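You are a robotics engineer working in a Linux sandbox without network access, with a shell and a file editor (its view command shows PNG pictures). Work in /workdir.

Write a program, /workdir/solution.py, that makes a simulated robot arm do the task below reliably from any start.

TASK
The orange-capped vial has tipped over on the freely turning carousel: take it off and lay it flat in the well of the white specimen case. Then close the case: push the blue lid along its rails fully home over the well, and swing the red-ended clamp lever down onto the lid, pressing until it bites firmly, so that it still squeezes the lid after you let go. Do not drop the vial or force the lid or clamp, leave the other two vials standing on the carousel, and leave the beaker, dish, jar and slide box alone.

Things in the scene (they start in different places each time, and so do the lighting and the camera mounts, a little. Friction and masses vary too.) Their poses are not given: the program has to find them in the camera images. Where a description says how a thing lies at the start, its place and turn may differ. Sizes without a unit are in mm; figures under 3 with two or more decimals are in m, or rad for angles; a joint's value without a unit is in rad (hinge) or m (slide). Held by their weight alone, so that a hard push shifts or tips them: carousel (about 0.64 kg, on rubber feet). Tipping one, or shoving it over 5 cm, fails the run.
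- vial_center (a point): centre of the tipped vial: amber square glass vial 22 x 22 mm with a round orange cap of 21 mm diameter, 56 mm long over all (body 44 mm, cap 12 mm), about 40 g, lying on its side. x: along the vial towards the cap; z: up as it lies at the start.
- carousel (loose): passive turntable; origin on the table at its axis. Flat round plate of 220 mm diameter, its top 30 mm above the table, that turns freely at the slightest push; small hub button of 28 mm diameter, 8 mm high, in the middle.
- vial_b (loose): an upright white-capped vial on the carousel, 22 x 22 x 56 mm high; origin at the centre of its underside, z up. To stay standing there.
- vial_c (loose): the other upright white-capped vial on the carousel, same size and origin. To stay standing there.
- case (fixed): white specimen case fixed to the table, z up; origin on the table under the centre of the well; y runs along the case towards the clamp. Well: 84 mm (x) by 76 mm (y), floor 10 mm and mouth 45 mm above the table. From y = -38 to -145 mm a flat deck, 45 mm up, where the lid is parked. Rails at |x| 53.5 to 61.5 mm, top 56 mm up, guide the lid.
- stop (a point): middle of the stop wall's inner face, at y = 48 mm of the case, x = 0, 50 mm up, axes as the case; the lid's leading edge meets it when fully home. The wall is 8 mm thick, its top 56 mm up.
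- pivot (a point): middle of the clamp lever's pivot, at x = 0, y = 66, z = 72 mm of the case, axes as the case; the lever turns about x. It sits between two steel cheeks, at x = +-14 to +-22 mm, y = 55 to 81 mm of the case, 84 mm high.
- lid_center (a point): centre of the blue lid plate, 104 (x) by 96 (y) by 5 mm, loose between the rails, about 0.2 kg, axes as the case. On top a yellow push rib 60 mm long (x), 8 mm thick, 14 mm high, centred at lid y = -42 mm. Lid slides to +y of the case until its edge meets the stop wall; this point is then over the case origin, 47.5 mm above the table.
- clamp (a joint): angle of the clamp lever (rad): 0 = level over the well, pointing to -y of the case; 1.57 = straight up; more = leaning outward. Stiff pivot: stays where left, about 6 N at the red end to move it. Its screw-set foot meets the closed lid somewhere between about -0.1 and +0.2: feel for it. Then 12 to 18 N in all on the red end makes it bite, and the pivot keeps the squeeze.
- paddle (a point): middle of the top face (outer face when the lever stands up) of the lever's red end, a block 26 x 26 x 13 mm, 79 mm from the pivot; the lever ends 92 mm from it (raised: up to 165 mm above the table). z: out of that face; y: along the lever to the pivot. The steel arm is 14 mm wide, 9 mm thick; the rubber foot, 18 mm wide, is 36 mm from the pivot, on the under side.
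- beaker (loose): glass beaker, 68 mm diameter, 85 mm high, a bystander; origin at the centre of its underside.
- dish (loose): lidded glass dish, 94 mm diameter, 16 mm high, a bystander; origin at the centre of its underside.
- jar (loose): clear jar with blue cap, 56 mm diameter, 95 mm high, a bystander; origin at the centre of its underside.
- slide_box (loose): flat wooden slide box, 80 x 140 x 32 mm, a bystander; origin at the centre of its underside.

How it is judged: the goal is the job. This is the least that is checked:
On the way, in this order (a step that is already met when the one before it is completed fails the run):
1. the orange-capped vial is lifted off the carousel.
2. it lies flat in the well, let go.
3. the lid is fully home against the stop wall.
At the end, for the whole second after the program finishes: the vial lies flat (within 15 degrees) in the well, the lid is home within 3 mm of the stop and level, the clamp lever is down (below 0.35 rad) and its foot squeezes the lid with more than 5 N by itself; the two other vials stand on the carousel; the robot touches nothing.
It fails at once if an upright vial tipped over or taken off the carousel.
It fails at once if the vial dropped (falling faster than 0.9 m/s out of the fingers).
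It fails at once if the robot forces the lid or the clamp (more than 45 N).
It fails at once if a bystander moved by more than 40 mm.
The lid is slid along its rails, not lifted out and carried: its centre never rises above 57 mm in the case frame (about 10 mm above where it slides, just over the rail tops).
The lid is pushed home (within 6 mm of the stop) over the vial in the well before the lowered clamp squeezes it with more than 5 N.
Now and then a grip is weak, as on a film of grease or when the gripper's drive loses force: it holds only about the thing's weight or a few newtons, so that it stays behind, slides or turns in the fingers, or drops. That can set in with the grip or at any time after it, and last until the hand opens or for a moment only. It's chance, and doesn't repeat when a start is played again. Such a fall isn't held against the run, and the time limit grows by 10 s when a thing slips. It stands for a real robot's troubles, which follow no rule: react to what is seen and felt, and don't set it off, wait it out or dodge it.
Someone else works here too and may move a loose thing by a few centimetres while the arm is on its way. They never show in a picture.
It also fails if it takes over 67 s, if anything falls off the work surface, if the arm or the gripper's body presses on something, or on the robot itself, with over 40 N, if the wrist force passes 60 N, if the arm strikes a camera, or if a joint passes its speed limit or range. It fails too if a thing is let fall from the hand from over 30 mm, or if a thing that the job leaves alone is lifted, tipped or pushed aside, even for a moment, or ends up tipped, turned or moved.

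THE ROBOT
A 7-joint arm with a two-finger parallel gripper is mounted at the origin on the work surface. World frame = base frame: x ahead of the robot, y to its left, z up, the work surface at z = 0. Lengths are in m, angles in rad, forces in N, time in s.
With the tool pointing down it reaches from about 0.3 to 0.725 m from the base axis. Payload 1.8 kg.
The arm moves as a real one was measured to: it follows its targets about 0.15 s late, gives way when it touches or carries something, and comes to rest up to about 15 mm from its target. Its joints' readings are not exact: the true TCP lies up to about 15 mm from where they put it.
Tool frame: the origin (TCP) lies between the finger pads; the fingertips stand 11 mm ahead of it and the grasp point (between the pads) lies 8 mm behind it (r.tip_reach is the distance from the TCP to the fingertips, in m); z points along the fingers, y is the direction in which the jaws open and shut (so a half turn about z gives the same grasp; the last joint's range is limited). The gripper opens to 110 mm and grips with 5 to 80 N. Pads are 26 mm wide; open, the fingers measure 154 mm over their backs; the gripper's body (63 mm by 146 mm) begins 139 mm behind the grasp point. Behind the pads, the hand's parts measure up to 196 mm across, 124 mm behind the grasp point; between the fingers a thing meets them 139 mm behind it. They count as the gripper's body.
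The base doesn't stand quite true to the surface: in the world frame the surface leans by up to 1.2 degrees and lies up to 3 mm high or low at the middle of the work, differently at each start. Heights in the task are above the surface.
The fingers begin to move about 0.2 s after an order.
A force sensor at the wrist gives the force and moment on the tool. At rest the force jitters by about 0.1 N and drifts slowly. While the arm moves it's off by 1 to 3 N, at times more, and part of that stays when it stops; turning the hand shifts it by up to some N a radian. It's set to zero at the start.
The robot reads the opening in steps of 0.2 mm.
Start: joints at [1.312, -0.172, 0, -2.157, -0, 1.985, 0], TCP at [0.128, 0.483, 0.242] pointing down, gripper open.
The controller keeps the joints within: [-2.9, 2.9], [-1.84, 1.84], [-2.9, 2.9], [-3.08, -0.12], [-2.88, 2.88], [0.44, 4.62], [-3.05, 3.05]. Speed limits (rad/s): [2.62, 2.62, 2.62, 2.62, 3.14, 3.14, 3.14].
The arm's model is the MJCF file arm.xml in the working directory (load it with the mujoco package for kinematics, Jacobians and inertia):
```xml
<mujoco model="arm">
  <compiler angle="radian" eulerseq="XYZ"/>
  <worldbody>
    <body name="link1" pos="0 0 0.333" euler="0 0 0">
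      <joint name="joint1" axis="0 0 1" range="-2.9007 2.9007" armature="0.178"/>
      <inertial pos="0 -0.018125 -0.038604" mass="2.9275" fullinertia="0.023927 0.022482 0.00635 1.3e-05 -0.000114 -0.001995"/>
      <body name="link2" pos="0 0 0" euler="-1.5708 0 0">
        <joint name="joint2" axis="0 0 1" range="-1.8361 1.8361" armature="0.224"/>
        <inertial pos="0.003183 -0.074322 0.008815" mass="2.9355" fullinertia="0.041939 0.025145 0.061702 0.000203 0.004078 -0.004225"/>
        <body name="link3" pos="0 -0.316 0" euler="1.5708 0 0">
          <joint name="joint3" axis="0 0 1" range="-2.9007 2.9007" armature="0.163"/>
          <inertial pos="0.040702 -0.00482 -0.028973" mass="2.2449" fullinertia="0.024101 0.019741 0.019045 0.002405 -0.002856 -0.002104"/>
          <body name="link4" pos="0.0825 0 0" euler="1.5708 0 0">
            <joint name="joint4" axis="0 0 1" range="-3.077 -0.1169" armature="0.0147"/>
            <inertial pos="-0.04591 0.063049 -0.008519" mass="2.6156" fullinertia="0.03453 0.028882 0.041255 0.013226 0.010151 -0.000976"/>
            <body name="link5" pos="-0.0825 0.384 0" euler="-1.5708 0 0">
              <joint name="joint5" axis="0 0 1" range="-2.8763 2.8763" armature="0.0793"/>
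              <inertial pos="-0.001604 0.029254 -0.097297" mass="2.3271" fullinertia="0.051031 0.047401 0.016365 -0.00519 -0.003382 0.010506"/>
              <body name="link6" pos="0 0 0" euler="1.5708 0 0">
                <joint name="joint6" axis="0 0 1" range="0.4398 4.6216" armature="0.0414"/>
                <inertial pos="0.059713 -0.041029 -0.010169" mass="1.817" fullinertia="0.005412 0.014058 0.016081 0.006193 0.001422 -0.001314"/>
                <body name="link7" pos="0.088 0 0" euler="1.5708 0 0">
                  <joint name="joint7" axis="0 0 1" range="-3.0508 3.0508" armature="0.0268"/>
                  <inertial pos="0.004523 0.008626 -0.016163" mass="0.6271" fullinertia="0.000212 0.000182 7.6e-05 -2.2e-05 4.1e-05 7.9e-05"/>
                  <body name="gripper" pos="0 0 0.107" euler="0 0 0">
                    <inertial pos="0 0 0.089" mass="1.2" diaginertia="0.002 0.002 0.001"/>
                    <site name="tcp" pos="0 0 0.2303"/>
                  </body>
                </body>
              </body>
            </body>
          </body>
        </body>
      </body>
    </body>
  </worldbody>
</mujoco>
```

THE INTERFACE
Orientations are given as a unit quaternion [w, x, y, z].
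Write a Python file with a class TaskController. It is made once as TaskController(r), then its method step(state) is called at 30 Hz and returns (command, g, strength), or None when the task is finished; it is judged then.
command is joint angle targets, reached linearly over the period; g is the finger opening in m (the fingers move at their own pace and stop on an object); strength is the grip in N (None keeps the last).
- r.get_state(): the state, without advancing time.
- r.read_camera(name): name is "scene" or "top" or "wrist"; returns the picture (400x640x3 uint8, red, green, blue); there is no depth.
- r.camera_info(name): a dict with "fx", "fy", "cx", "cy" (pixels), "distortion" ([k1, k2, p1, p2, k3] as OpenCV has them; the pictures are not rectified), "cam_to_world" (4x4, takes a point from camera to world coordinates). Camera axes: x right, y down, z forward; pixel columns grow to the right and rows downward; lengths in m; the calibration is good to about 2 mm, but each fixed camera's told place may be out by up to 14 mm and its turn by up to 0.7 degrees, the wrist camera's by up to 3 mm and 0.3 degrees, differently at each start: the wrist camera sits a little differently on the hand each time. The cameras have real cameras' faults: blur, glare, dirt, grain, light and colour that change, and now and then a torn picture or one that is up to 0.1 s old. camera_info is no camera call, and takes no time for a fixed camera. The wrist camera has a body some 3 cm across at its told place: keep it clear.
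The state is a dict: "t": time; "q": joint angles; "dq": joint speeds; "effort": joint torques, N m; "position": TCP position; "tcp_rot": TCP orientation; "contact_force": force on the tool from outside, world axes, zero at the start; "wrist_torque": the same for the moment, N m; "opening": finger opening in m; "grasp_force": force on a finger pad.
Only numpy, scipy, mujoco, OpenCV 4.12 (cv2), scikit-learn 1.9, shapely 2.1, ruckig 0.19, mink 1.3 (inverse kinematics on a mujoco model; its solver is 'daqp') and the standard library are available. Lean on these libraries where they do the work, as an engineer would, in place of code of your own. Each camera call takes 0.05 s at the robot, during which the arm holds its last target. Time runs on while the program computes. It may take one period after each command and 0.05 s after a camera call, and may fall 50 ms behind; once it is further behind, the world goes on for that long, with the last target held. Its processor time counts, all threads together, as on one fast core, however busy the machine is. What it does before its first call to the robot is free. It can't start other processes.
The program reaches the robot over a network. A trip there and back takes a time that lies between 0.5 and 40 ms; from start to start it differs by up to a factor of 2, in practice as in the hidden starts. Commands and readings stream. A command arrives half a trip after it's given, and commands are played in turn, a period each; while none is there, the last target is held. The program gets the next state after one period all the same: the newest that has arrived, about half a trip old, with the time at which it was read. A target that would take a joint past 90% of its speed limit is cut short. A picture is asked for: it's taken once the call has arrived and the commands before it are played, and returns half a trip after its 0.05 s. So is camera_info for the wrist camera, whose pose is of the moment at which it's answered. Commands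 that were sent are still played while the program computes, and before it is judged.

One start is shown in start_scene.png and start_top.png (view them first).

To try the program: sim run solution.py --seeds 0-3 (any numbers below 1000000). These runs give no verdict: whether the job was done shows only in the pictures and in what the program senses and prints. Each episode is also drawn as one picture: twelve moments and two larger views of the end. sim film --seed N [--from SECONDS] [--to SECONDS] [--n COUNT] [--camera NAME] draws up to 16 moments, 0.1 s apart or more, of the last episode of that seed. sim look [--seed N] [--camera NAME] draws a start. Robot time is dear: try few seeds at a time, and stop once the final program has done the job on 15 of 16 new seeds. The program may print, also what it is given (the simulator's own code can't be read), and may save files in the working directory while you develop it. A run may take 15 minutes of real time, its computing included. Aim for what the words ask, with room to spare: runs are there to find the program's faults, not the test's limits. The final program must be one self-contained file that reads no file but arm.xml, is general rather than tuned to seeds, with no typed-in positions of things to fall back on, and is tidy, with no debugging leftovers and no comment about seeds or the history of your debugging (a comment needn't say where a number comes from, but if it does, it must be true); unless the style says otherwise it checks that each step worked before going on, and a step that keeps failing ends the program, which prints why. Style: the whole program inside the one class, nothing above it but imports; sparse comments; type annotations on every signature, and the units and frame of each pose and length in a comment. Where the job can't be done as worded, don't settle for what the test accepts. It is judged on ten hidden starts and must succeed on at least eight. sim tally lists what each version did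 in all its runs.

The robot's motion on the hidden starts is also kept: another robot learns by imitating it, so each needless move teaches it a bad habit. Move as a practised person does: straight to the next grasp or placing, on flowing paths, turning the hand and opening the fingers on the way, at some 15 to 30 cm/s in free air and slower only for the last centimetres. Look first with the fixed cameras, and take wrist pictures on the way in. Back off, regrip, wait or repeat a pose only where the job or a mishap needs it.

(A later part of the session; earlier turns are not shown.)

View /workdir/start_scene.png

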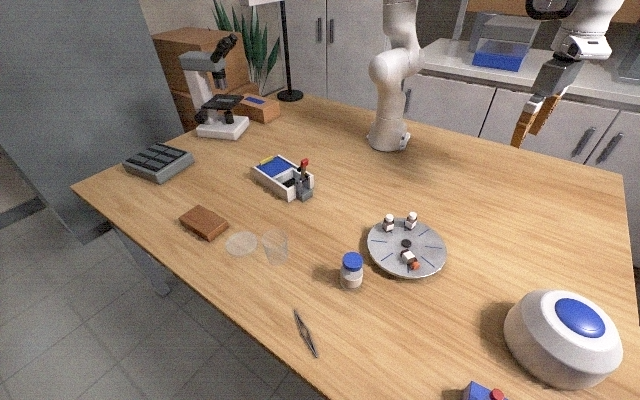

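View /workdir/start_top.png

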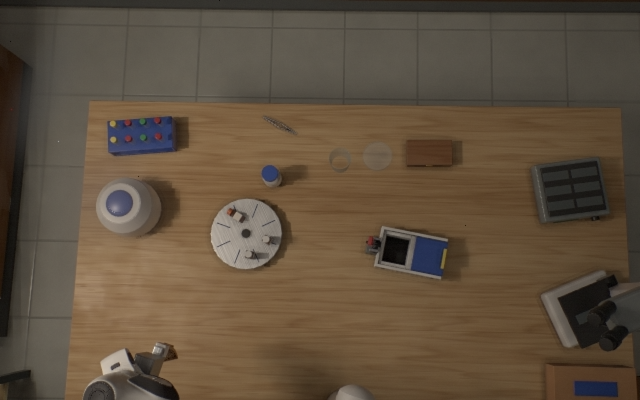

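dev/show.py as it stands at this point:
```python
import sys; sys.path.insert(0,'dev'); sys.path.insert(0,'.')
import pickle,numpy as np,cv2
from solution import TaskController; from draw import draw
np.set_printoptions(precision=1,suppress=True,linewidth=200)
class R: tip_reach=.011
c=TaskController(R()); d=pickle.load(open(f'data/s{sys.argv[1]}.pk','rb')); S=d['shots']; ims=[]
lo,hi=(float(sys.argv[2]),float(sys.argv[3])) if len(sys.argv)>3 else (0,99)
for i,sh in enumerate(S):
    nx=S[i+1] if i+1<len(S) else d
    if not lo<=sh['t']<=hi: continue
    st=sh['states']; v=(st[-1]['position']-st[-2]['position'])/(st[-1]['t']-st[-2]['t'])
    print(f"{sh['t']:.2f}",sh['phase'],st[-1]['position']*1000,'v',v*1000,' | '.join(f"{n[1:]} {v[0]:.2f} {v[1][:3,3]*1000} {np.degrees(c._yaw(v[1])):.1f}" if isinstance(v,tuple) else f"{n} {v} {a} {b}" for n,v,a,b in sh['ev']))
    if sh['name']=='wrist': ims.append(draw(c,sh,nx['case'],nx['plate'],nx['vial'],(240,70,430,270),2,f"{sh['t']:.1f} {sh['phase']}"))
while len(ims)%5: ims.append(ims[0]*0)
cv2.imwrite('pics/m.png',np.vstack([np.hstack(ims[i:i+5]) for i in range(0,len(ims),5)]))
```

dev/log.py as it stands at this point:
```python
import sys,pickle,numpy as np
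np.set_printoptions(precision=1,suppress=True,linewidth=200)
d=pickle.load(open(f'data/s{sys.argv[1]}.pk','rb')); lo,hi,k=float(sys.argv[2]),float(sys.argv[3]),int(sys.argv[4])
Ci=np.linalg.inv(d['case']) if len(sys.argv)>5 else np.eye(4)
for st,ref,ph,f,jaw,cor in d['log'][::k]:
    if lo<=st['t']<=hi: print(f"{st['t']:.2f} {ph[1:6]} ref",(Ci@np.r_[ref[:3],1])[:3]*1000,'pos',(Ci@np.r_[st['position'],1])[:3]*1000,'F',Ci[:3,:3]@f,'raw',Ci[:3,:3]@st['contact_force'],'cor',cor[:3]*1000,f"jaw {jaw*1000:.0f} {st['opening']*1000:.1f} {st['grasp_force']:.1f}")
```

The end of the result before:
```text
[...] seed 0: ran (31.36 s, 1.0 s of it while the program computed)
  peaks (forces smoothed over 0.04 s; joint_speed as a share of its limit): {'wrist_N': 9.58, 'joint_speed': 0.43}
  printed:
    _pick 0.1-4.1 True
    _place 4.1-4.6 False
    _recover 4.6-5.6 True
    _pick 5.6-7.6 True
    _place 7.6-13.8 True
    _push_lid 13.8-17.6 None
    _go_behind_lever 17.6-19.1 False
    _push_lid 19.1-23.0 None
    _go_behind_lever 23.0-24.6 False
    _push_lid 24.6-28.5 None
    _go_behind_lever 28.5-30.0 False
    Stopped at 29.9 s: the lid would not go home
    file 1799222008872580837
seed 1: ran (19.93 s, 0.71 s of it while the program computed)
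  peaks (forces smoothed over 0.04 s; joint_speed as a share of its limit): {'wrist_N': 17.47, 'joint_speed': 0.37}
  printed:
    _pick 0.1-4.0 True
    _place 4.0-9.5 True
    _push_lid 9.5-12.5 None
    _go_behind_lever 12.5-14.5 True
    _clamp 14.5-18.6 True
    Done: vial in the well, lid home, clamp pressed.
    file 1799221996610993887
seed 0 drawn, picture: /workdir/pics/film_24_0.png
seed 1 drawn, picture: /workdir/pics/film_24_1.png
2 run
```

```bash
cd /workdir; python dev/show.py 1; cp pics/m.png pics/m0.png; python dev/log.py 1 7.5 19 3 c; python dev/show.py 0 0 20; python dev/log.py 0 3.6 5.2 2;  python dev/log.py 0 11 19 4 c
```

View /workdir/pics/m0.png

View /workdir/pics/m.png

```text
0.06  [127.8 482.9 241.7] v [-0.   0.1  0.1] match_plate 0.94 [548. 316.  30.] 0.0 | match 0.77 [ 602.3 -154.6   13.9] 15.4 | match 0.72 [551. 376.  47.] 70.2 | match 0.73 [551. 376.  41.] 70.1
1.64 _pick [434.4 381.5 192.1] v [ 315.  -103.5  -59.9] match_plate 0.55 [576. 292.  30.] 0.0 | fit_edges 54.00 [571.8 293.1  43.9] 0.0 | match 0.69 [574.8 350.1  60.9] 76.2 | match 0.69 [574.8 351.1  54.9] 74.9
1.93 _pick [498.9 366.9 178.1] v [261.  -55.5 -25.7] match_plate 0.65 [567.8 293.1  43.9] 0.0 | fit_edges 63.00 [570.8 289.8  39.7] 0.0 | match 0.63 [573.8 346.8  58.8] 72.4 | match 0.66 [572.8 347.8  58.8] 72.5
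2.19 _pick [556.2 347.9 165.6] v [148.2  -9.8 -44. ] match_plate 0.74 [570.8 289.8  39.7] 0.0 | fit_edges 65.00 [570.2 287.4  37.1] 0.0 | match 0.73 [573.2 344.4  56.7] 72.3 | match 0.76 [572.2 346.4  50.7] 72.2
2.48 _pick [575.1 352.9 158.3] v [-14.4 -11.2 -10.1] match_plate 0.68 [570.2 287.4  37.1] 0.0 | fit_edges 44.00 [570.8 285.6  36.1] 0.0 | match 0.77 [573.2 344.4  56.7] 73.7 | match 0.78 [572.2 345.4  50.7] 71.6
2.77 _pick [570.4 345.3 147. ] v [ -18.9  -12.3 -115.2] match_plate 0.47 [570.2 287.4  37.1] 0.0 | fit_edges 39.00 [569.6 285.8  37.9] 0.0 | match 0.75 [573.2 344.4  56.7] 73.4 | match 0.77 [572.2 345.4  50.7] 71.8
3.08 _pick [569.7 344.6 102.6] v [   8.2    4.3 -156.5] match_plate 0.40 [570.2 287.4  37.1] 0.0 | fit_edges 38.00 [568.7 287.1  35.9] 0.0 | match 0.74 [570.2 347.4  56.7] 72.4 | match 0.75 [571.2 347.4  50.7] 71.1
6.61 _place [595.6 -76.4 214.6] v [  23.7 -237.2   -3.8] match 0.77 [ 608.3 -172.6   13.9] 15.4 | fit_edges 80.00 [ 605.5 -169.9   22.7] 15.8 | fit_edges 148.00 [ 603.8 -173.8   10.8] 15.0 | _measure_lid True -0.10099999999999999 None | _measure_lever False -0.10099999999999999 None
6.97 _place [ 600.9 -137.7  214.7] v [   8.1 -147.8    6.2] fit_edges 147.00 [ 600.7 -169.    14. ] 16.3 | fit_edges 281.00 [ 600.7 -170.8    6.3] 16.4 | _measure_lid True -0.104 None | _measure_lever False -0.104 None
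7.33 _place [ 600.  -169.8  212.2] v [-21.9 -26.5 -21. ] fit_edges 134.00 [ 598.9 -170.3   12.7] 16.7 | fit_edges 228.00 [ 599.  -170.5    6.6] 16.7 | _measure_lid True -0.104 None | _measure_lever False -0.104 None
7.68 _place [ 600.1 -167.9  162.1] v [  -9.1   -2.4 -236.2] fit_edges 130.00 [ 598.9 -168.8   11.6] 16.8 | fit_edges 205.00 [ 599.  -169.1    6.9] 16.8 | _measure_lid True -0.104 None | _measure_lever False -0.104 None
8.05 _place [ 598.2 -168.7   82.3] v [  -5.3    0.9 -203.4] fit_edges 110.00 [ 599.1 -165.7    8.6] 17.0 | fit_edges 157.00 [ 599.  -165.9    5.1] 17.0 | _measure_lid True -0.104 None | _measure_lever False -0.104 None
9.51 _place [ 602.1 -167.7   74.6] v [  0.4   0.6 188.4] fit_edges 96.00 [ 599.4 -164.5   10.9] 17.1 | fit_edges 124.00 [ 599.2 -164.7    7.6] 17.1 | match 0.58 [ 602.2 -167.7   34.6] -75.0 | match 0.64 [ 603.2 -166.7   28.6] -72.9 | _measure_lid True -0.104 None
13.89 _go_behind_lever [571.3 -69.8 201.8] v [-114.9  233.8   41.9] fit_edges 130.00 [ 601.2 -164.6   14.2] 16.7 | fit_edges 273.00 [ 601.7 -166.5    9.4] 16.7 | _measure_lid True -0.003499999999999906 None
13.98 _go_behind_lever [562.  -52.5 204.2] v [-94.8 175.9  22.2] fit_edges 133.00 [ 602.9 -165.6   15.1] 16.7 | fit_edges 258.00 [ 603.7 -168.5    9.5] 16.7 | _measure_lid True -0.003499999999999906 None
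14.07 _go_behind_lever [556.  -41.3 203.8] v [-59.5 115.  -10.1] fit_edges 134.00 [ 603.5 -165.6   14.9] 16.7 | fit_edges 255.00 [ 604.5 -168.9    9.4] 16.8 | _measure_lid True -0.002499999999999905 None
18.63 _clamp [ 591.3 -147.8  145.2] v [-18.6   3.3 -49.3] _measure_lever True -0.002499999999999905 -0.03999999999999969
7.53 place ref [ -5.4  -1.4 149.1] pos [ -3.3   2.2 186. ] F [-0.2  0.9  1.5] raw [-1.5  1.   0.7] cor [1.9 2.5 2.2] jaw 0 19.7 30.0
7.62 place ref [ -5.7  -1.2 112.5] pos [ -3.3   2.2 166.4] F [-1.2  0.3  0.5] raw [-2.4  1.3 -0. ] cor [1.8 1.6 5. ] jaw 0 19.7 30.0
7.78 place ref [-5.6 -1.  89.5] pos [ -5.    2.1 128.4] F [-1.3 -0.2 -0.1] raw [-1.9 -0.1 -0.2] cor [1.9 0.9 5.6] jaw 0 19.7 30.0
7.88 place ref [-5.3 -0.2 68.8] pos [ -5.3   1.8 107.4] F [-0.3  2.1 -0.9] raw [-0.4  1.6 -1. ] cor [2.1 0.3 7.3] jaw 0 19.7 30.0
7.98 place ref [-5.3  0.1 43. ] pos [-5.6  1.9 86.5] F [-0.6  0.5 -0.4] raw [-1.5  1.4  0.7] cor [ 2.6 -0.1  7.1] jaw 0 19.7 30.0
8.15 place ref [-5.1  0.7 33.8] pos [-6.  2. 55.] F [ 0.5 -0.7 -1.7] raw [-0.6  0.  -1.5] cor [ 3.  -0.3  5.6] jaw 0 19.7 30.0
8.25 place ref [-4.6  2.6 28.6] pos [-5.2  1.4 42.4] F [ 0.   0.2 -1.6] raw [-1.7  1.6 -1.1] cor [ 2.8 -0.5  6.6] jaw 0 19.7 30.0
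8.35 place ref [-4.4  3.2 24.4] pos [-4.6  1.1 33.1] F [-0.4 -0.5 -1.2] raw [-1.2  1.3 -1.4] cor [ 2.4 -0.4  6.8] jaw 0 19.7 30.0
8.45 place ref [-4.4  3.2 21.4] pos [-3.9  1.5 28.1] F [ 0.6 -0.4 -0.7] raw [-0.2  1.2 -1.2] cor [2.  0.2 6.9] jaw 0 19.7 30.0
8.55 place ref [-4.4  3.2 18.4] pos [-3.4  1.7 26.1] F [ 0.1 -0.2 -0.5] raw [-0.7  1.5 -0.5] cor [1.5 0.6 5.8] jaw 0 19.7 30.0
8.65 place ref [-4.4  3.2 25.2] pos [-3.2  1.9 25.2] F [-0.6  0.4  4.1] raw [-1.8  1.6  3.8] cor [1.1 0.8 4.2] jaw 36 19.7 30.0
8.75 place ref [-4.4  3.2 25.2] pos [-2.9  1.9 25.1] F [-0.7  0.   5.9] raw [-1.4  1.4  5.3] cor [0.6 1.  1.6] jaw 36 19.7 30.0
8.85 place ref [-4.4  3.2 25.2] pos [-2.9  2.  25.3] F [ 0.4 -0.8  0.2] raw [-0.5  0.8  0.1] cor [0.1 1.2 2.8] jaw 36 19.7 30.0
8.95 place ref [-4.4  3.2 25.3] pos [-3.6  2.6 24.6] F [-0.2 -0.2  0. ] raw [-1.1  1.4 -0.4] cor [0.1 1.1 3.1] jaw 36 32.6 0.0
9.05 place ref [-4.4  3.2 28.3] pos [-4.   2.9 24.3] F [ 0.2 -0.4 -0. ] raw [-0.5  1.1  0.1] cor [0.2 1.1 3.5] jaw 36 35.5 0.0
9.15 place ref [-4.4  3.2 38.1] pos [-3.8  2.7 24.8] F [ 0.2 -0.4 -0.2] raw [-0.6  1.2 -0.2] cor [-0.1  1.2  3.5] jaw 36 35.9 0.0
9.25 place ref [-4.4  3.2 53.2] pos [-3.3  2.5 28.6] F [ 0.7 -0.5 -0.4] raw [-0.1  1.2 -0.8] cor [-0.6  1.3  3.2] jaw 36 35.9 0.0
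9.35 place ref [-4.4  3.2 69.2] pos [-2.7  2.2 38.2] F [-0.  -0.8 -1.4] raw [-1.5  0.5 -1.1] cor [-1.3  1.5  3.2] jaw 36 36.1 0.0
9.45 push_ ref [-4.4  3.2 84.9] pos [-2.   1.8 54.2] F [ 0.   0.  -0.7] raw [-0.9  2.3 -0.9] cor [-2.2  1.7  2. ] jaw 36 36.1 0.0
9.69 push_ ref [-4.3 -3.2 86.7] pos [-4.6  3.6 89.6] F [ 0.3 -0.7  2.1] raw [-0.2  1.1  2. ] cor [-1.1  1.3 -0.4] jaw 36 36.1 0.0
9.79 push_ ref [ -4.2 -17.   86.7] pos [-5.7  3.7 89.8] F [ 0.5 -0.2  1.5] raw [-0.8  1.4  1.7] cor [-0.1  0.6 -0.8] jaw 36 36.1 0.0
9.89 push_ ref [ -4.  -38.7  86.7] pos [-7.2 -1.2 86.5] F [0.3 0.8 0.2] raw [-0.8  2.4 -0.3] cor [1.2 0.4 0.5] jaw 36 36.1 0.0
9.99 push_ ref [ -3.8 -66.2  86.7] pos [ -7.  -15.9  85. ] F [ 0.1  1.7 -1.3] raw [-0.3  3.2 -1.6] cor [1.9 0.6 1.4] jaw 36 36.1 0.0
10.09 push_ ref [ -3.5 -96.   86.7] pos [ -6.5 -39.8  86.9] F [1.9 0.7 0.3] raw [ 1.   1.8 -0.3] cor [2.1 1.7 0.9] jaw 36 36.1 0.0
10.19 push_ ref [  -3.2 -124.    86.7] pos [ -6.9 -69.1  89.7] F [0.1 0.6 2.3] raw [-0.3  2.6  2.6] cor [ 2.6  3.2 -0.8] jaw 36 36.1 0.0
10.29 push_ ref [  -3.  -146.7   86.7] pos [ -7.8 -99.   90.3] F [ 1.5 -2.8  2.3] raw [ 0.9 -1.8  1.5] cor [ 3.8  4.4 -2. ] jaw 36 36.1 0.0
10.39 push_ ref [  -2.9 -161.6   86.7] pos [  -7.7 -125.7   88.1] F [ 0.7 -2.   1. ] raw [-0.7 -0.2  0.4] cor [ 4.9  4.8 -1.7] jaw 36 36.1 0.0
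10.49 push_ ref [  -2.9 -168.3   85.3] pos [  -5.9 -146.7   84.8] F [ 0.7 -2.5  0.1] raw [ 0.2 -1.3 -0.7] cor [ 5.3  4.3 -0.2] jaw 36 36.1 0.0
10.59 push_ ref [  -2.8 -169.4   79.2] pos [  -2.9 -160.9   82.6] F [ 0.4 -2.4 -0.9] raw [ 0.3 -0.4 -0.5] cor [4.6 3.7 1.6] jaw 36 36.1 0.0
10.69 push_ ref [  -2.8 -169.4   70.7] pos [   1.6 -169.6   81. ] F [ 0.8 -3.3  1.1] raw [-0.2 -1.6  1. ] cor [1.9 3.8 2.8] jaw 36 36.1 0.0
10.79 push_ ref [  -2.8 -169.4   64.5] pos [   1.6 -169.3   76. ] F [-0.1  2.1 -0.1] raw [-0.2  1.9  0.2] cor [0.9 3.  3.3] jaw 36 36.1 0.0
10.89 push_ ref [  -2.9 -167.6   62.4] pos [  -0.7 -167.1   69.6] F [-0.7  2.1 -0. ] raw [-0.6  1.6 -0.4] cor [1.4 1.9 2.9] jaw 36 36.1 0.0
10.99 push_ ref [  -2.9 -161.1   62.5] pos [  -2.4 -165.5   64.3] F [-0.6  1.6  0. ] raw [-0.9  1.1 -0.3] cor [2.3 0.6 2.6] jaw 36 36.1 0.0
11.09 push_ ref [  -3.  -149.2   63.3] pos [  -2.8 -164.5   62.2] F [-1.4  1.3 -0. ] raw [-1.5  0.4  0.1] cor [2.6 0.  2.7] jaw 36 36.1 0.0
11.19 push_ ref [  -3.  -132.7   64.1] pos [  -1.1 -161.3   61.4] F [-1.   0.5 -0.2] raw [-1.3  0.3  0.5] cor [1.4 0.8 3.2] jaw 36 36.1 0.0
11.29 push_ ref [  -3.1 -113.7   64.4] pos [   1.8 -152.1   61.5] F [-0.6  0.3 -0. ] raw [-1.1 -0.2 -0.1] cor [-1.1  1.7  3.9] jaw 36 36.1 0.3
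11.39 push_ ref [ -3.3 -95.   64.3] pos [   4.1 -135.9   62.3] F [-0.2 -0.5 -1.3] raw [-0.5 -1.4 -1.8] cor [-3.9  1.9  4.4] jaw 36 36.1 0.4
11.49 push_ ref [ -3.3 -78.9  63.9] pos [   4.8 -114.6   63.6] F [ 0.1  0.2 -1.2] raw [-0.3 -0.  -1.2] cor [-5.9  0.8  4.3] jaw 36 36.1 0.3
11.59 push_ ref [ -3.4 -67.3  63.5] pos [  2.9 -92.8  64.9] F [-1.   1.9 -0.3] raw [-1.7  2.3 -0.3] cor [-6.4 -0.9  3.7] jaw 36 36.1 0.2
11.69 push_ ref [ -3.4 -60.5  63.2] pos [ -0.2 -75.9  65.8] F [-0.4  1.3 -0.7] raw [-0.9  1.  -0.4] cor [-6.  -1.9  2.8] jaw 36 36.1 0.1
11.79 push_ ref [ -3.5 -56.   63.2] pos [ -4.5 -64.7  65.6] F [0.3 1.9 0.3] raw [0.2 2.  0.2] cor [-4.3 -2.   2.1] jaw 36 36.1 0.2
11.89 push_ ref [ -3.5 -53.   63.2] pos [ -7.6 -59.2  64.7] F [-1.   1.8  0.8] raw [-0.9  1.4  1. ] cor [-2.3 -1.3  2. ] jaw 36 36.1 0.4
11.99 push_ ref [ -3.5 -50.   63.2] pos [ -8.2 -56.4  63.9] F [-0.6  0.3  0.4] raw [-0.8 -0.4  0.4] cor [-1.1 -0.3  2.1] jaw 36 36.1 0.3
12.09 push_ ref [ -3.5 -47.   63.2] pos [ -7.1 -54.2  63.4] F [-1.7 -1.4  0.3] raw [-2.5 -3.4  0.5] cor [-0.7  0.3  2.2] jaw 36 36.1 2.5
12.19 push_ ref [ -3.5 -44.   63.2] pos [ -6.4 -54.1  63.6] F [-2.4 -2.9  0.2] raw [-2.8 -3.5  0.5] cor [-0.8  2.3  2. ] jaw 36 36.1 2.4
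12.29 push_ ref [ -3.5 -41.   63.2] pos [ -6.2 -53.7  63.6] F [-2.9 -4.7  0.6] raw [-3.2 -5.7  0.8] cor [-0.9  4.9  1.9] jaw 36 36.1 3.3
12.39 push_ ref [ -3.6 -39.   63.2] pos [ -6.1 -53.2  63.7] F [-3.3 -7.3  0.2] raw [-3.5 -8.4  0.3] cor [-1.3  8.   1.8] jaw 36 36.1 4.5
12.49 go_be ref [ -3.5 -41.7  63.2] pos [ -5.9 -52.6  64. ] F [-4.1 -9.4  0.8] raw [ -4.4 -10.3   1. ] cor [-1.8 11.7  1.5] jaw 36 36.1 6.0
12.59 go_be ref [ -3.5 -50.5  64.5] pos [ -5.9 -52.6  64.2] F [-2.7 -9.6  0.7] raw [-2.8 -9.8  0.5] cor [-2.5 15.8  1.1] jaw 36 36.1 5.6
12.69 go_be ref [ -3.5 -56.8  72.1] pos [ -5.8 -52.8  64.4] F [-3.3 -8.8  0.6] raw [-3.7 -9.   0.8] cor [-2.5 18.   0.8] jaw 36 36.1 5.2
12.79 go_be ref [ -3.5 -57.2  88. ] pos [ -5.7 -53.3  65.4] F [-3.7 -5.4 -0.2] raw [-3.8 -5.5 -0.5] cor [-1.5 16.3  0.6] jaw 36 36.1 3.3
12.89 go_be ref [ -3.5 -57.2 110.6] pos [ -5.3 -53.4  70.6] F [-1.8 -2.  -2.3] raw [-1.4 -1.9 -2.2] cor [-0.3 13.7  1.7] jaw 36 36.1 1.2
12.99 go_be ref [ -3.5 -56.8 136.2] pos [ -2.6 -52.   85.3] F [ 0.1  0.9 -1.4] raw [ 0.  -0.5 -1.6] cor [-0.7 11.5  2.9] jaw 6 36.1 0.0
13.09 go_be ref [ -3.5 -52.5 160.3] pos [  0.7 -51.2 111.2] F [ 0.3  3.5 -1.4] raw [ 0.6  3.8 -1.1] cor [-2.2  9.2  1.8] jaw 6 36.1 0.0
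13.19 go_be ref [ -3.5 -40.6 178.8] pos [  0.7 -51.4 142.5] F [-0.3  2.1  1.4] raw [-0.1  1.6  1.8] cor [-3.   7.7 -1.6] jaw 6 24.3 0.0
13.29 go_be ref [ -3.7 -20.4 189.2] pos [ -2.3 -47.6 169.1] F [1.  1.2 1.6] raw [0.4 0.8 2. ] cor [-2.1  6.9 -4.7] jaw 6 8.3 0.0
13.39 go_be ref [ -3.8   6.7 192.1] pos [ -5.1 -35.9 184.2] F [-1.4  0.7  1.4] raw [-2.1  0.8  1. ] cor [-0.5  6.2 -5.1] jaw 6 6.4 0.0
13.49 go_be ref [ -4.   38.1 192.2] pos [ -2.4 -15.9 188.7] F [-2.6 -0.9  1.4] raw [-3.3 -0.9  1.2] cor [-1.3  4.9 -3.1] jaw 6 6.0 0.0
13.59 go_be ref [ -4.2  70.1 192.2] pos [  0.5  13.5 187. ] F [-1.4 -0.2  0.3] raw [-2.  -0.7 -1.1] cor [-2.5  2.  -0.3] jaw 6 6.0 0.0
13.69 go_be ref [ -4.3  99.  192.2] pos [  2.2  46.5 185.8] F [ 1.3  0.3 -1.5] raw [ 0.6 -0.3 -2.2] cor [-3.9 -1.2  1.8] jaw 6 6.0 0.0
13.79 go_be ref [ -4.5 126.2 192.2] pos [  0.8  77.8 188.2] F [ 0.9  1.3 -0.2] raw [ 0.3  0.7 -0.1] cor [-4.2 -3.1  2.1] jaw 6 6.0 0.0
14.02 go_be ref [ -4.6 144.2 192.2] pos [ -8.1 128.8 195. ] F [-0.9  1.8  0.2] raw [-1.4  0.6  0.1] cor [-0.7  0.9 -0.8] jaw 6 6.0 0.0
14.18 go_be ref [ -3.6 142.9 190.3] pos [-10.9 144.6 191.7] F [-0.4  2.9  0.7] raw [-0.3  2.4  1.3] cor [1.5 0.5 0.1] jaw 6 6.0 0.0
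14.28 go_be ref [ -1.  139.7 181.1] pos [ -9.9 145.7 190.1] F [-1.   2.7  0.5] raw [-1.3  1.7  0.8] cor [2.7 0.3 1.2] jaw 6 6.0 0.0
14.38 go_be ref [  0.  138.6 165.5] pos [ -5.2 141.2 188. ] F [-0.8  1.9  1.9] raw [-0.8  1.2  2.4] cor [1.5 1.5 1.9] jaw 6 6.0 0.0
14.47 go_be ref [  0.  138.6 149.5] pos [ -2.3 137.2 179.6] F [-0.8  2.2  0.7] raw [-1.1  2.1  1.1] cor [1.4 2.5 2. ] jaw 6 6.0 0.0
14.57 clamp ref [ -0.  138.5 139.4] pos [ -1.2 136.6 163.8] F [ 0.2  0.7 -0.2] raw [-1.   2.9  0.4] cor [1.6 2.9 2.5] jaw 6 6.0 0.0
14.68 clamp ref [  0.  136.8 137.3] pos [ -1.2 137.  145.3] F [ 0.8 -0.4 -1.3] raw [ 0.4  1.2 -1.1] cor [1.8 3.2 4.3] jaw 6 6.0 0.0
14.78 clamp ref [ -0.  133.5 140.5] pos [ -0.9 137.  133.1] F [ 0.5 -1.  -3. ] raw [ 0.6  0.8 -2.6] cor [1.8 3.6 6.6] jaw 6 6.0 0.0
14.88 clamp ref [  0.  128.8 145.8] pos [  0.4 136.1 133.3] F [ 0.2 -0.4 -2.1] raw [-0.9  1.1 -0.6] cor [1.4 3.4 6.9] jaw 6 6.0 0.0
14.97 clamp ref [  0.  123.1 150.4] pos [  3.3 132.5 141.6] F [ 0.  -0.6 -1.3] raw [-0.4  1.2  0.2] cor [-0.3  3.2  5. ] jaw 6 6.0 0.0
15.07 clamp ref [  0.  116.3 154.2] pos [  3.6 127.  150.3] F [ 0.4 -0.6  0.5] raw [-0.3  1.   1.7] cor [-1.5  3.5  2.7] jaw 6 6.0 0.0
15.18 clamp ref [  0.  108.1 157.8] pos [  2.4 123.2 153.4] F [ 2.   3.1 -1.7] raw [ 1.   5.  -1.1] cor [-1.6  3.   2.4] jaw 6 6.0 2.3
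15.28 clamp ref [  0.   98.7 160.9] pos [  2.1 122.6 153.7] F [ 2.6  5.5 -3.1] raw [ 1.8  7.7 -2.6] cor [-1.  -0.5  3.6] jaw 6 6.0 2.7
15.38 clamp ref [  0.   88.3 162.8] pos [  1.8 118.  156. ] F [ 3.   5.7 -3.9] raw [ 2.8  7.  -2.9] cor [-0.2 -4.1  4.6] jaw 6 6.0 2.9
15.47 clamp ref [  0.   77.3 163.3] pos [  1.  106.  160.5] F [ 2.4  5.6 -2.1] raw [ 1.7  6.9 -1.2] cor [ 0.  -5.2  4.2] jaw 6 6.0 2.9
15.57 clamp ref [  0.   66.  162.2] pos [ -0.5  90.3 164.4] F [ 1.5  5.4 -2.4] raw [ 0.7  6.9 -1.8] cor [ 0.3 -3.9  3.2] jaw 6 6.0 2.9
15.68 clamp ref [ -0.   54.9 159.6] pos [ -1.2  76.6 165. ] F [ 1.3  4.9 -2.2] raw [ 0.4  7.  -0.8] cor [ 0.5 -2.6  2.7] jaw 6 6.0 2.9
15.78 clamp ref [  0.   44.4 155.5] pos [ -1.   66.  163.3] F [-0.9  5.3  1.1] raw [-1.9  6.6  1.8] cor [ 0.7 -2.8  2.7] jaw 6 6.0 2.9
15.88 clamp ref [  0.   34.8 150. ] pos [ -1.5  56.4 161.1] F [-1.2  4.3  2.1] raw [-1.8  6.   2.9] cor [ 1.5 -3.4  2.1] jaw 6 6.0 2.9
15.97 clamp ref [  0.   26.5 143.7] pos [ -2.   46.8 157.7] F [0.4 3.8 2.7] raw [-0.8  5.3  3.8] cor [ 2.4 -4.1  1.3] jaw 6 6.0 2.9
16.07 clamp ref [  0.   19.5 136.9] pos [ -2.3  36.9 152.8] F [-0.9  3.3  2.4] raw [-2.3  4.7  3.2] cor [ 3.2 -4.4  0.5] jaw 6 6.0 2.9
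16.18 clamp ref [ -0.   13.8 129.9] pos [ -2.5  27.1 146.1] F [-1.8  3.7  4.2] raw [-2.6  6.   5.5] cor [ 3.7 -3.9  0. ] jaw 6 6.0 2.9
16.27 clamp ref [ -0.    9.7 123.5] pos [ -2.6  18.5 138.3] F [-1.1  2.9  4.2] raw [-2.   4.1  5.2] cor [ 4.2 -3.  -0. ] jaw 6 6.0 2.8
16.38 clamp ref [  0.    6.6 117.7] pos [ -2.4  12.2 130.5] F [-2.4  1.   5. ] raw [-3.   2.4  5.9] cor [ 4.5 -2.2  0.1] jaw 6 6.0 2.8
< truncated lines 103-124 >
...160.  41.] 62.1
2.21 _pick [487.  185.2 179.8] v [ 204.5 -166.2  -47.6] match_plate 0.78 [620. 184.  30.] 0.0 | fit_edges 61.00 [616.  182.1  42.9] 0.0 | match 0.59 [562.  152.1  59.9] 63.7 | match 0.69 [565.  150.1  59.9] 67.0
2.47 _pick [519.4 161.7 171.1] v [110.3 -70.2 -15.3] match_plate 0.86 [612.  182.1  42.9] 0.0 | fit_edges 77.00 [614.1 181.6  40.3] 0.0 | match 0.77 [563.1 148.6  58.6] 67.4 | match 0.81 [563.1 149.6  52.6] 66.9
2.77 _pick [547.8 139.8 162.7] v [ 52.1  12.  -35.5] match_plate 0.91 [614.1 181.6  40.3] 0.0 | fit_edges 84.00 [612.8 181.4  38.6] 0.0 | match 0.76 [561.8 148.4  57.3] 64.5 | match 0.78 [561.8 149.4  51.3] 65.4
3.09 _pick [559.8 152.  140. ] v [   9.3   -6.  -148.1] match_plate 0.82 [612.8 181.4  38.6] 0.0 | fit_edges 68.00 [612.5 181.   38.8] 0.0 | match 0.76 [561.5 148.   55.8] 64.3 | match 0.78 [561.5 149.   49.8] 65.0
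5.59 _recover [564.8 148.1 162.9] v [24.6  6.7 24.6] match 0.75 [566.5 146.7  55.8] 67.1 | match 0.78 [565.5 146.7  49.8] 66.4
5.80 _pick [564.6 148.  162.8] v [-0.2 -0.4 -0.3] match_plate 0.83 [612.5 181.   38.8] 0.0 | fit_edges 73.00 [612.9 180.4  38.9] 0.0 | match 0.76 [564.9 147.4  55.8] 63.9 | match 0.78 [564.9 147.4  49.8] 65.9
6.10 _pick [561.5 130.9 159.9] v [  -4.4 -158.9   -4.5] match_plate 0.89 [612.9 180.4  38.9] 0.0 | fit_edges 76.00 [612.8 178.3  38.6] 0.0 | match 0.74 [564.8 145.3  55.8] 65.4 | match 0.76 [565.8 145.3  49.8] 66.7
6.39 _pick [561.  139.4 154.6] v [-17.  153.5 -74.5] match_plate 0.87 [612.8 182.3  38.6] 0.0 | fit_edges 64.00 [611.7 180.6  38.9] 0.0 | match 0.74 [563.7 147.6  55.9] 64.2 | match 0.76 [564.7 147.6  49.9] 65.8
6.69 _pick [562.7 144.9 106.1] v [  18.3  -76.5 -210.2] match_plate 0.79 [611.7 180.6  38.9] 0.0 | fit_edges 62.00 [612.3 181.   36.1] 0.0 | match 0.74 [564.3 148.   55.6] 65.2 | match 0.77 [565.3 148.   49.6] 66.8
10.75 _place [ 470.7 -139.7  213.7] v [ -31.7 -109.    -0.1] match 0.71 [ 453.7 -182.4   12.9] -15.7 | fit_edges 148.00 [ 454.3 -183.6   12.6] -15.3 | fit_edges 293.00 [ 453.7 -184.6    7.4] -15.6 | _measure_lid True -0.09249999999999999 None | _measure_lever False -0.09249999999999999 None
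11.12 _place [ 461.5 -167.8  213.7] v [-23.7 -65.8  -0.2] fit_edges 145.00 [ 452.4 -184.2   11.3] -15.5 | fit_edges 298.00 [ 452.1 -184.7    6.9] -15.7 | _measure_lid True -0.09349999999999999 None | _measure_lever False -0.09349999999999999 None
11.47 _place [ 455.3 -183.5  210.5] v [-13.6 -26.5 -31.3] fit_edges 135.00 [ 451.6 -183.4   10.7] -15.1 | fit_edges 271.00 [ 451.4 -183.8    6.5] -15.2 | _measure_lid True -0.09299999999999999 None | _measure_lever False -0.09299999999999999 None
11.84 _place [ 450.4 -182.1  162.1] v [ -12.     4.7 -218.3] fit_edges 129.00 [ 451.5 -181.9    8.1] -15.0 | fit_edges 257.00 [ 451.5 -182.     4.4] -15.1 | _measure_lid True -0.09249999999999999 None | _measure_lever False -0.09249999999999999 None
12.20 _place [ 450.3 -181.3   81.4] v [  -2.2    9.3 -218.9] fit_edges 114.00 [ 452.  -178.3    8.2] -14.8 | fit_edges 211.00 [ 452.  -178.3    5.6] -14.8 | _measure_lid True -0.09199999999999998 None | _measure_lever False -0.09199999999999998 None
13.83 _place [ 456.5 -178.9   72.5] v [  9.2  -3.  213.7] fit_edges 109.00 [ 452.7 -176.9   10.5] -14.7 | fit_edges 177.00 [ 452.4 -176.8    8. ] -14.7 | match 0.62 [ 452.4 -182.8   35. ] -100.3 | match 0.66 [ 450.4 -182.8   29. ] -101.3 | _measure_lid True -0.09199999999999998 None
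18.91 _go_behind_lever [477.7 -80.  196.6] v [ 93.8 230.5   3.7] fit_edges 133.00 [ 457.4 -179.1   11.9] -15.2 | fit_edges 273.00 [ 456.9 -181.1    8.9] -15.2 | _measure_lid True -0.006999999999999909 None
19.01 _go_behind_lever [485.5 -61.3 198.2] v [ 72.2 175.4  17.9] fit_edges 134.00 [ 458.6 -179.6   12.6] -15.2 | fit_edges 282.00 [ 458.1 -180.9    9.4] -15.2 | _measure_lid True -0.004999999999999907 None
19.10 _go_behind_lever [488.9 -50.9 199.3] v [ 31.1 102.5  10.4] fit_edges 134.00 [ 458.6 -180.9   12.3] -15.2 | fit_edges 271.00 [ 457.8 -183.7    9.1] -15.2 | _measure_lid True -0.003999999999999906 None
3.66 pick ref [560.7 147.2  54.9] pos [559.1 148.   59. ] F [-1.  -1.1 -4.2] raw [-0.3 -0.1 -1.8] cor [1.8 1.1 6.1] jaw 44 44.0 0.0
3.73 pick ref [560.7 147.2  54.3] pos [560.3 148.2  55.6] F [-0.5 -0.9 -2.9] raw [-0.3  0.1 -1.1] cor [1.4 0.8 6.3] jaw 44 44.0 0.0
3.79 pick ref [560.7 147.2  54.3] pos [561.1 148.2  54.8] F [-0.  -0.7 -2.7] raw [ 0.3 -0.1 -0.8] cor [1.  0.6 5.8] jaw 0 44.0 0.0
3.86 pick ref [560.7 147.2  54.3] pos [561.7 148.2  55.2] F [-0.4 -0.9 -1.9] raw [ 0.  -0.  -0.1] cor [0.7 0.5 5. ] jaw 0 44.0 0.0
3.92 pick ref [560.7 147.2  54.3] pos [562.4 148.2  55.6] F [-0.2 -0.6 -2.1] raw [0.  0.2 0.1] cor [0.1 0.3 4.4] jaw 0 44.0 0.0
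3.99 pick ref [560.7 147.2  54.3] pos [562.5 148.1  55.7] F [-0.2 -0.5 -1.9] raw [ 0.1  0.3 -0.1] cor [-0.2  0.2  4.1] jaw 0 40.9 0.0
4.06 pick ref [560.7 147.2  54.3] pos [562.5 148.   55.7] F [-0.3 -0.4 -1.5] raw [0.9 0.2 0.5] cor [-0.5  0.1  3.9] jaw 0 21.2 6.4
4.12 place ref [560.7 147.2  54.3] pos [562.5 148.   55.7] F [-0.3 -0.6 -1.1] raw [-0.   0.1  0.7] cor [-0.8 -0.1  3.7] jaw 0 19.9 29.8
4.19 place ref [560.7 147.2  55.2] pos [562.5 148.   55.7] F [-0.3 -0.7 -1.2] raw [0.1 0.2 0.7] cor [-1.2 -0.2  3.4] jaw 0 19.9 29.8
4.26 place ref [560.7 147.2  58.1] pos [562.5 148.   55.7] F [-0.2 -0.6 -1.2] raw [0.3 0.1 0.7] cor [-1.5 -0.3  3.2] jaw 0 19.3 30.7
4.33 place ref [560.7 147.2  63.9] pos [562.5 147.9  55.8] F [-0.4 -0.5 -2. ] raw [ 0.1  0.2 -0.3] cor [-1.8 -0.5  2.9] jaw 0 21.6 2.7
4.39 place ref [560.7 147.2  72.7] pos [562.1 147.8  56.4] F [-0.5 -0.5 -2.8] raw [-0.2  0.4 -0.9] cor [-1.9 -0.5  2.8] jaw 0 21.8 1.4
4.46 place ref [560.7 147.2  84.4] pos [561.8 147.6  58.6] F [-0.3 -0.5 -3.5] raw [ 0.7  0.4 -1.8] cor [-1.9 -0.5  3. ] jaw 0 21.8 1.4
4.53 place ref [560.7 147.2  98.7] pos [561.7 147.6  63.4] F [-0.1 -0.  -3.9] raw [ 0.5  0.8 -2.2] cor [-2.1 -0.6  3.4] jaw 0 21.6 1.4
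4.59 place ref [560.7 147.1 114.8] pos [562.2 147.7  72. ] F [ 0.3 -0.2 -4.6] raw [ 0.8 -0.2 -2.8] cor [-2.5 -0.7  3.6] jaw 0 19.5 0.0
4.66 recov ref [560.6 147.  131.8] pos [563.1 148.   84.7] F [ 0.7 -1.6 -3.8] raw [ 1. -1. -2.] cor [-3.2 -0.9  3.3] jaw 44 4.8 0.0
4.72 recov ref [560.6 146.7 147. ] pos [564.  148.2 100.9] F [-0.3 -1.6 -2.7] raw [ 0.8  0.  -0.8] cor [-4.1 -1.2  2.2] jaw 44 1.2 0.0
4.79 recov ref [560.5 146.6 157.5] pos [564.1 148.3 119.4] F [-0.3 -1.4 -2.3] raw [ 0.3 -0.3 -0.8] cor [-4.7 -1.4  0.6] jaw 44 0.4 0.0
4.86 recov ref [560.5 146.6 162.9] pos [563.2 147.9 138.2] F [ 0.9 -1.2 -2. ] raw [ 1.6 -1.   0.8] cor [-4.8 -1.5 -1.1] jaw 44 3.5 0.0
4.92 recov ref [560.5 146.7 164.2] pos [561.3 147.2 154.4] F [ 0.5 -0.9  0.9] raw [0.9 0.3 3.2] cor [-4.3 -1.4 -2.8] jaw 44 23.4 0.0
4.99 recov ref [560.5 146.7 163.4] pos [558.8 146.5 165.4] F [ 0.5 -0.9  1.2] raw [ 1.2 -0.2  3. ] cor [-3.1 -1.2 -4.2] jaw 44 38.8 0.0
5.06 recov ref [560.5 146.7 162.3] pos [557.2 146.1 169.8] F [-1.4 -1.3  0.4] raw [-1.4 -0.8  2.4] cor [-2. -1. -5.] jaw 44 42.7 0.0
5.12 recov ref [560.5 146.7 161.7] pos [556.5 145.9 167.8] F [-1.2 -0.8 -0.7] raw [-1.4 -0.1  0.9] cor [-1.1 -0.8 -4.5] jaw 44 43.6 0.0
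5.19 recov ref [560.5 146.7 161.8] pos [555.9 145.7 162.3] F [-1.4 -2.  -2.5] raw [-0.6 -1.5 -0.4] cor [-0.1 -0.5 -2.6] jaw 44 44.0 0.0
11.02 place ref [ -1.1   8.1 205.1] pos [  0.2  23.6 204.8] F [ 1.1 -2.7 -0.8] raw [ 0.9 -2.4  0.1] cor [3.1 1.6 2.7] jaw 0 19.5 29.9
11.22 place ref [ -3.2   0.6 204.5] pos [ -1.2  10.3 204.8] F [-0.6 -2.4 -2. ] raw [-1.  -1.7 -1.5] cor [2.9 1.  2.8] jaw 0 19.5 29.9
11.35 place ref [ -4.8  -1.6 198.7] pos [ -1.9   4.3 204.5] F [-0.  -2.8 -0.7] raw [-0.3 -2.3  0. ] cor [2.6 0.8 3.1] jaw 0 19.5 29.9
11.54 place ref [ -5.1  -1.7 175.2] pos [ -3.   -0.7 197.9] F [ 0.6 -3.3 -1.4] raw [ 0.3 -3.1 -1.1] cor [1.6 1.1 3.8] jaw 0 19.5 29.9
11.68 place ref [ -5.7  -1.2 149.1] pos [ -5.1  -0.4 185.1] F [ 0.6 -3.2  1.6] raw [ 0.1 -2.7  1.9] cor [1.9 0.3 3.1] jaw 0 19.5 29.9
11.88 place ref [ -5.9  -1.  103.3] pos [ -7.5  -0.1 145.2] F [-0.3 -3.8 -0.3] raw [-0.9 -3.7 -0.7] cor [ 2.9 -0.2  5.2] jaw 0 19.5 29.9
12.01 place ref [-6.1 -0.  74.5] pos [ -7.7  -0.2 115.6] F [ 0.9 -3.1 -1.5] raw [ 0.2 -2.9 -1.3] cor [ 3.5 -0.7  4.5] jaw 0 19.5 29.9
12.14 place ref [-6.3  0.6 44.1] pos [-7.4  0.1 85.3] F [ 0.2 -0.3  0.1] raw [ 1.1 -2.3 -1.5] cor [ 3.8 -1.   6.4] jaw 0 19.5 29.9
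12.33 place ref [-6.5  2.1 32.8] pos [-7.3  0.8 49.5] F [-0.9  0.8 -0.8] raw [-0.  -1.4 -0.6] cor [ 4.  -0.9  6.2] jaw 0 19.5 29.9
12.47 place ref [-6.8  4.3 26.6] pos [-5.4  1.4 36.5] F [-1.2  0.6  0. ] raw [-0.8 -1.4 -0.6] cor [ 3.2 -0.9  6.7] jaw 0 19.5 29.9
12.60 place ref [-6.8  4.3 22.6] pos [-4.6  4.3 29.8] F [-0.5  1.8  0.1] raw [ 0.3 -0.6 -0.2] cor [ 2.1 -1.   6.4] jaw 0 19.5 29.9
12.73 place ref [-6.8  4.3 18.6] pos [-5.   4.7 26.4] F [-0.5 -0.   0.3] raw [ 0.1 -1.9 -0.1] cor [ 1.5 -0.9  5.3] jaw 0 19.5 29.9
12.87 place ref [-6.8  4.3 14.6] pos [-5.7  4.8 23. ] F [-0.8  0.3  0.7] raw [-0.1 -2.  -0.1] cor [ 1.4 -1.   4.3] jaw 0 19.5 29.9
13.00 place ref [-6.8  4.3 19.4] pos [-5.8  4.8 19.4] F [-2.8  0.3 11.5] raw [-1.  -2.6  7.5] cor [ 1.1 -1.1  3.4] jaw 36 19.5 29.9
13.13 place ref [-6.8  4.3 19.4] pos [-4.7  4.7 19.8] F [-0.1  0.5  0.6] raw [ 0.5 -2.1  0.1] cor [ 0.  -0.9 -0.3] jaw 36 19.5 29.9
13.27 place ref [-6.8  4.3 19.5] pos [-5.3  4.8 19.4] F [-0.5  0.5  0.6] raw [-0.5 -1.7 -0.1] cor [-0.3 -1.   2.6] jaw 36 32.6 0.0
13.40 place ref [-6.8  4.3 25.7] pos [-6.1  4.9 19. ] F [-0.6  0.3  0.6] raw [ 0.  -2.   0.1] cor [-0.4 -1.2  2.9] jaw 36 35.7 0.0
13.53 place ref [-6.8  4.3 44.6] pos [-6.1  4.9 20.8] F [-1.   0.7 -0.5] raw [-0.6 -1.3 -1.4] cor [-0.6 -1.3  2.8] jaw 36 35.9 0.0
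13.67 place ref [-6.8  4.3 68.3] pos [-4.9  4.8 32. ] F [-0.9  0.3 -1.3] raw [ 0.1 -2.1 -1.6] cor [-1.5 -1.2  3.8] jaw 36 36.1 0.0
13.95 push_ ref [-6.8  2.4 87.8] pos [-4.   4.8 85.6] F [-1.4 -0.8  1.9] raw [-1.4 -2.7  2.7] cor [-2.9 -0.9  1.4] jaw 36 36.1 0.0
14.08 push_ ref [ -6.7 -10.6  87.8] pos [-7.6  4.6 93.1] F [-1.5  1.7  2.4] raw [-1.2 -0.4  2.4] cor [-1.8 -1.8 -1.6] jaw 36 36.1 0.0
14.22 push_ ref [ -6.4 -38.   87.8] pos [-10.9  -4.1  88.2] F [-0.4  2.   0.9] raw [ 0.7 -0.6 -0.3] cor [ 0.7 -0.9 -0.2] jaw 36 36.1 0.0
14.35 push_ ref [ -6.2 -74.8  87.8] pos [-12.3 -25.5  83.8] F [-1.1  1.9 -0.1] raw [-0.1 -0.4 -1.1] cor [ 3.5 -0.4  2.5] jaw 36 36.1 0.0
14.48 push_ ref [  -5.9 -112.    87.8] pos [ -6.6 -59.5  86.9] F [-0.7  1.8  0.4] raw [-0.2 -0.6  0.9] cor [2.6 1.4 2.1] jaw 36 36.1 0.0
14.62 push_ ref [  -5.7 -140.5   87.8] pos [ -4.1 -99.4  90.1] F [ 0.3 -0.4  0.6] raw [ 0.4 -3.5  0.5] cor [1.8 4.  0.3] jaw 36 36.1 0.0
14.75 push_ ref [  -5.6 -154.9   87.3] pos [  -7.  -132.5   88.1] F [-0.7 -1.9  0.9] raw [-0.3 -3.9  0.5] cor [3.4 5.  0.6] jaw 36 36.1 0.0
14.88 push_ ref [  -5.5 -157.5   80.3] pos [  -6.9 -151.    85.3] F [-1.3 -1.7 -0.3] raw [-0.5 -4.6 -1. ] cor [3.9 4.4 2.3] jaw 36 36.1 0.0
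15.02 push_ ref [  -5.5 -157.5   69.1] pos [  -5.2 -154.6   82.1] F [-0.7 -0.7  0.5] raw [-0.3 -2.9 -0.5] cor [2.7 2.8 3.4] jaw 36 36.1 0.0
15.15 push_ ref [  -5.6 -156.6   63.8] pos [  -5.5 -153.2   74.8] F [-0.3  2.1  0.4] raw [-0.8 -1.2  0.3] cor [2.3 0.8 2.5] jaw 36 36.1 0.0
15.28 push_ ref [  -5.6 -148.8   63.4] pos [  -5.5 -153.2   65.3] F [ 0.3  1.6 -0.8] raw [ 0.4 -1.9 -0.9] cor [ 1.9 -0.5  2.5] jaw 36 36.1 0.0
15.42 push_ ref [  -5.7 -131.6   64.4] pos [  -6.4 -150.9   62.2] F [-0.4  0.2 -0.2] raw [-0.4 -3.3  0.2] cor [ 2.2 -1.3  3.2] jaw 36 36.1 0.0
15.55 push_ ref [  -5.9 -108.3   65. ] pos [  -3.9 -141.    63.2] F [-0.4 -1.6 -0.8] raw [ 0.2 -4.8 -0.8] cor [ 1.2 -0.4  3.4] jaw 36 36.1 0.2
15.68 push_ ref [ -6.1 -85.2  64.9] pos [  -2.6 -119.    64. ] F [ 1.6 -0.9 -1.3] raw [ 1.5 -3.5 -1.3] cor [-0.5 -0.6  3.6] jaw 36 36.1 0.3
15.82 push_ ref [ -6.2 -68.1  64.5] pos [ -3.6 -91.4  64.4] F [ 1.1  2.2 -0.6] raw [ 0.9 -1.4 -0.3] cor [-1.8 -2.9  3.8] jaw 36 36.1 0.2
15.95 push_ ref [ -6.3 -59.4  64.2] pos [ -5.7 -71.2  65.4] F [ 1.1  2.7 -1. ] raw [ 0.6 -0.8 -0.5] cor [-1.8 -4.5  3.3] jaw 36 36.1 0.3
16.08 push_ ref [ -6.3 -54.3  64.2] pos [ -7.7 -62.4  66.2] F [ 1.1  0.9 -0.2] raw [ 1.3 -2.3 -0.1] cor [-0.6 -3.8  2.3] jaw 36 36.1 0.4
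16.22 push_ ref [ -6.3 -50.3  64.2] pos [ -8.  -58.7  65.9] F [ 1.1 -0.  -0.2] raw [ 1.1 -3.4 -0. ] cor [ 0.5 -2.4  1.7] jaw 36 36.1 0.5
16.35 push_ ref [ -6.4 -46.3  64.2] pos [ -7.3 -54.   65.6] F [ 1.  -0.4  0.2] raw [ 0.9 -4.2  0.4] cor [ 0.8 -2.   1.3] jaw 36 36.1 0.9
16.48 push_ ref [ -6.4 -42.3  64.2] pos [ -6.3 -49.9  65.8] F [-0.8 -1.7  4.2] raw [-0.6 -5.   4.3] cor [ 0.7 -1.5  0.8] jaw 36 36.1 2.4
16.62 push_ ref [ -6.4 -38.3  64.2] pos [ -6.  -48.   66.8] F [-0.8 -3.1  3.9] raw [-0.6 -6.6  4. ] cor [ 0.9  0.3 -0.4] jaw 36 36.1 2.2
16.75 push_ ref [ -6.4 -34.3  64.2] pos [ -6.  -44.2  66.7] F [-0.5 -3.3  4.7] raw [-0.5 -7.   5.1] cor [ 1.2  1.7 -1.2] jaw 36 36.1 2.5
16.88 push_ ref [ -6.5 -30.3  64.2] pos [ -5.6 -39.   66.4] F [ 0.3 -4.3  5.9] raw [ 0.5 -7.6  6.1] cor [ 0.9  2.4 -1.8] jaw 36 36.1 3.0
17.02 push_ ref [ -6.5 -26.3  64.2] pos [ -5.3 -34.7  66.3] F [ 0.  -4.7  6.2] raw [-0.1 -8.1  6.5] cor [ 0.6  3.2 -2.5] jaw 36 36.1 3.1
17.15 push_ ref [ -6.5 -22.3  64.2] pos [ -5.3 -31.3  66.2] F [-0.1 -4.9  7.1] raw [-0.2 -8.3  7.2] cor [ 0.5  4.4 -3.2] jaw 36 36.1 3.4
17.28 push_ ref [ -6.6 -18.3  64.2] pos [ -5.3 -27.3  66. ] F [ 0.1 -5.1  6.3] raw [ 0.2 -8.   6.1] cor [ 0.4  5.6 -3.7] jaw 36 36.1 2.9
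17.42 push_ ref [ -6.6 -14.3  64.2] pos [ -8.9 -17.5  62.4] F [ 0.   0.8 -1. ] raw [-0.4 -1.8 -1.4] cor [ 1.3  3.  -2.3] jaw 36 36.1 0.0
17.55 push_ ref [ -6.6 -13.4  64.2] pos [-12.6  -8.2  58.7] F [-0.5  3.3 -2. ] raw [-0.6 -0.3 -1.7] cor [ 3.2 -2.1  0.7] jaw 36 36.1 0.0
17.68 go_be ref [ -6.6 -15.   65.5] pos [-9.6 -9.9 60.9] F [-0.6  2.5 -0.7] raw [-1.2 -1.  -0. ] cor [ 3.5 -2.1  1.4] jaw 36 36.1 0.0
17.82 go_be ref [ -6.6 -15.5  77.5] pos [ -5.1 -16.4  64.6] F [0.1 0.7 0. ] raw [ 0.5 -2.9  0.2] cor [2.4 0.6 0.2] jaw 36 36.1 0.0
17.95 go_be ref [ -6.6 -15.5 103.5] pos [ -3.4 -17.7  68.8] F [ 0.1  2.4 -0.9] raw [-0.3 -0.8 -0.5] cor [1.1 1.8 0.7] jaw 36 36.1 0.0
18.08 go_be ref [ -6.6 -15.2 137.2] pos [ -2.8 -17.   84.5] F [-0.2  1.7 -2.2] raw [ 0.2 -1.  -2.4] cor [-0.1  2.5  3.2] jaw 6 36.1 0.0
18.22 go_be ref [ -6.6  -8.3 168.3] pos [ -1.3 -16.7 119.6] F [-0.3 -1.5 -1.9] raw [-0.3 -5.1 -1. ] cor [-2.2  3.4  2.5] jaw 6 36.1 0.0
18.35 go_be ref [ -6.8  11.2 187.6] pos [ -3.1 -11.5 161.2] F [0.9 1.2 2.3] raw [ 1.3 -2.5  3.3] cor [-3.3  2.4 -2.1] jaw 6 10.6 0.0
18.48 go_be ref [ -7.   42.  193.1] pos [ -8.7   2.8 187.8] F [-0.7 -0.3  1.7] raw [-0.2 -4.1  1.3] cor [-1.6  0.4 -5.3] jaw 6 6.4 0.0
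18.62 go_be ref [ -7.3  77.9 193.2] pos [-10.9  28.6 193.4] F [-0.8  1.3  1.6] raw [ 0.1 -1.6  1.3] cor [ 0.1 -1.2 -4.1] jaw 6 6.0 0.0
18.75 go_be ref [ -7.5 110.6 193.2] pos [-11.3  63.7 189.4] F [0.4 1.1 0.7] raw [ 0.2 -2.8  1.3] cor [ 1.2 -3.1 -1.2] jaw 6 6.0 0.0
18.94 go_be ref [ -7.8 143.5 193.2] pos [ -6.6 113.1 188.2] F [ 0.5  2.4 -0.6] raw [ 0.6  0.1 -0.1] cor [-1.  -2.2  0.4] jaw 6 6.0 0.0
```

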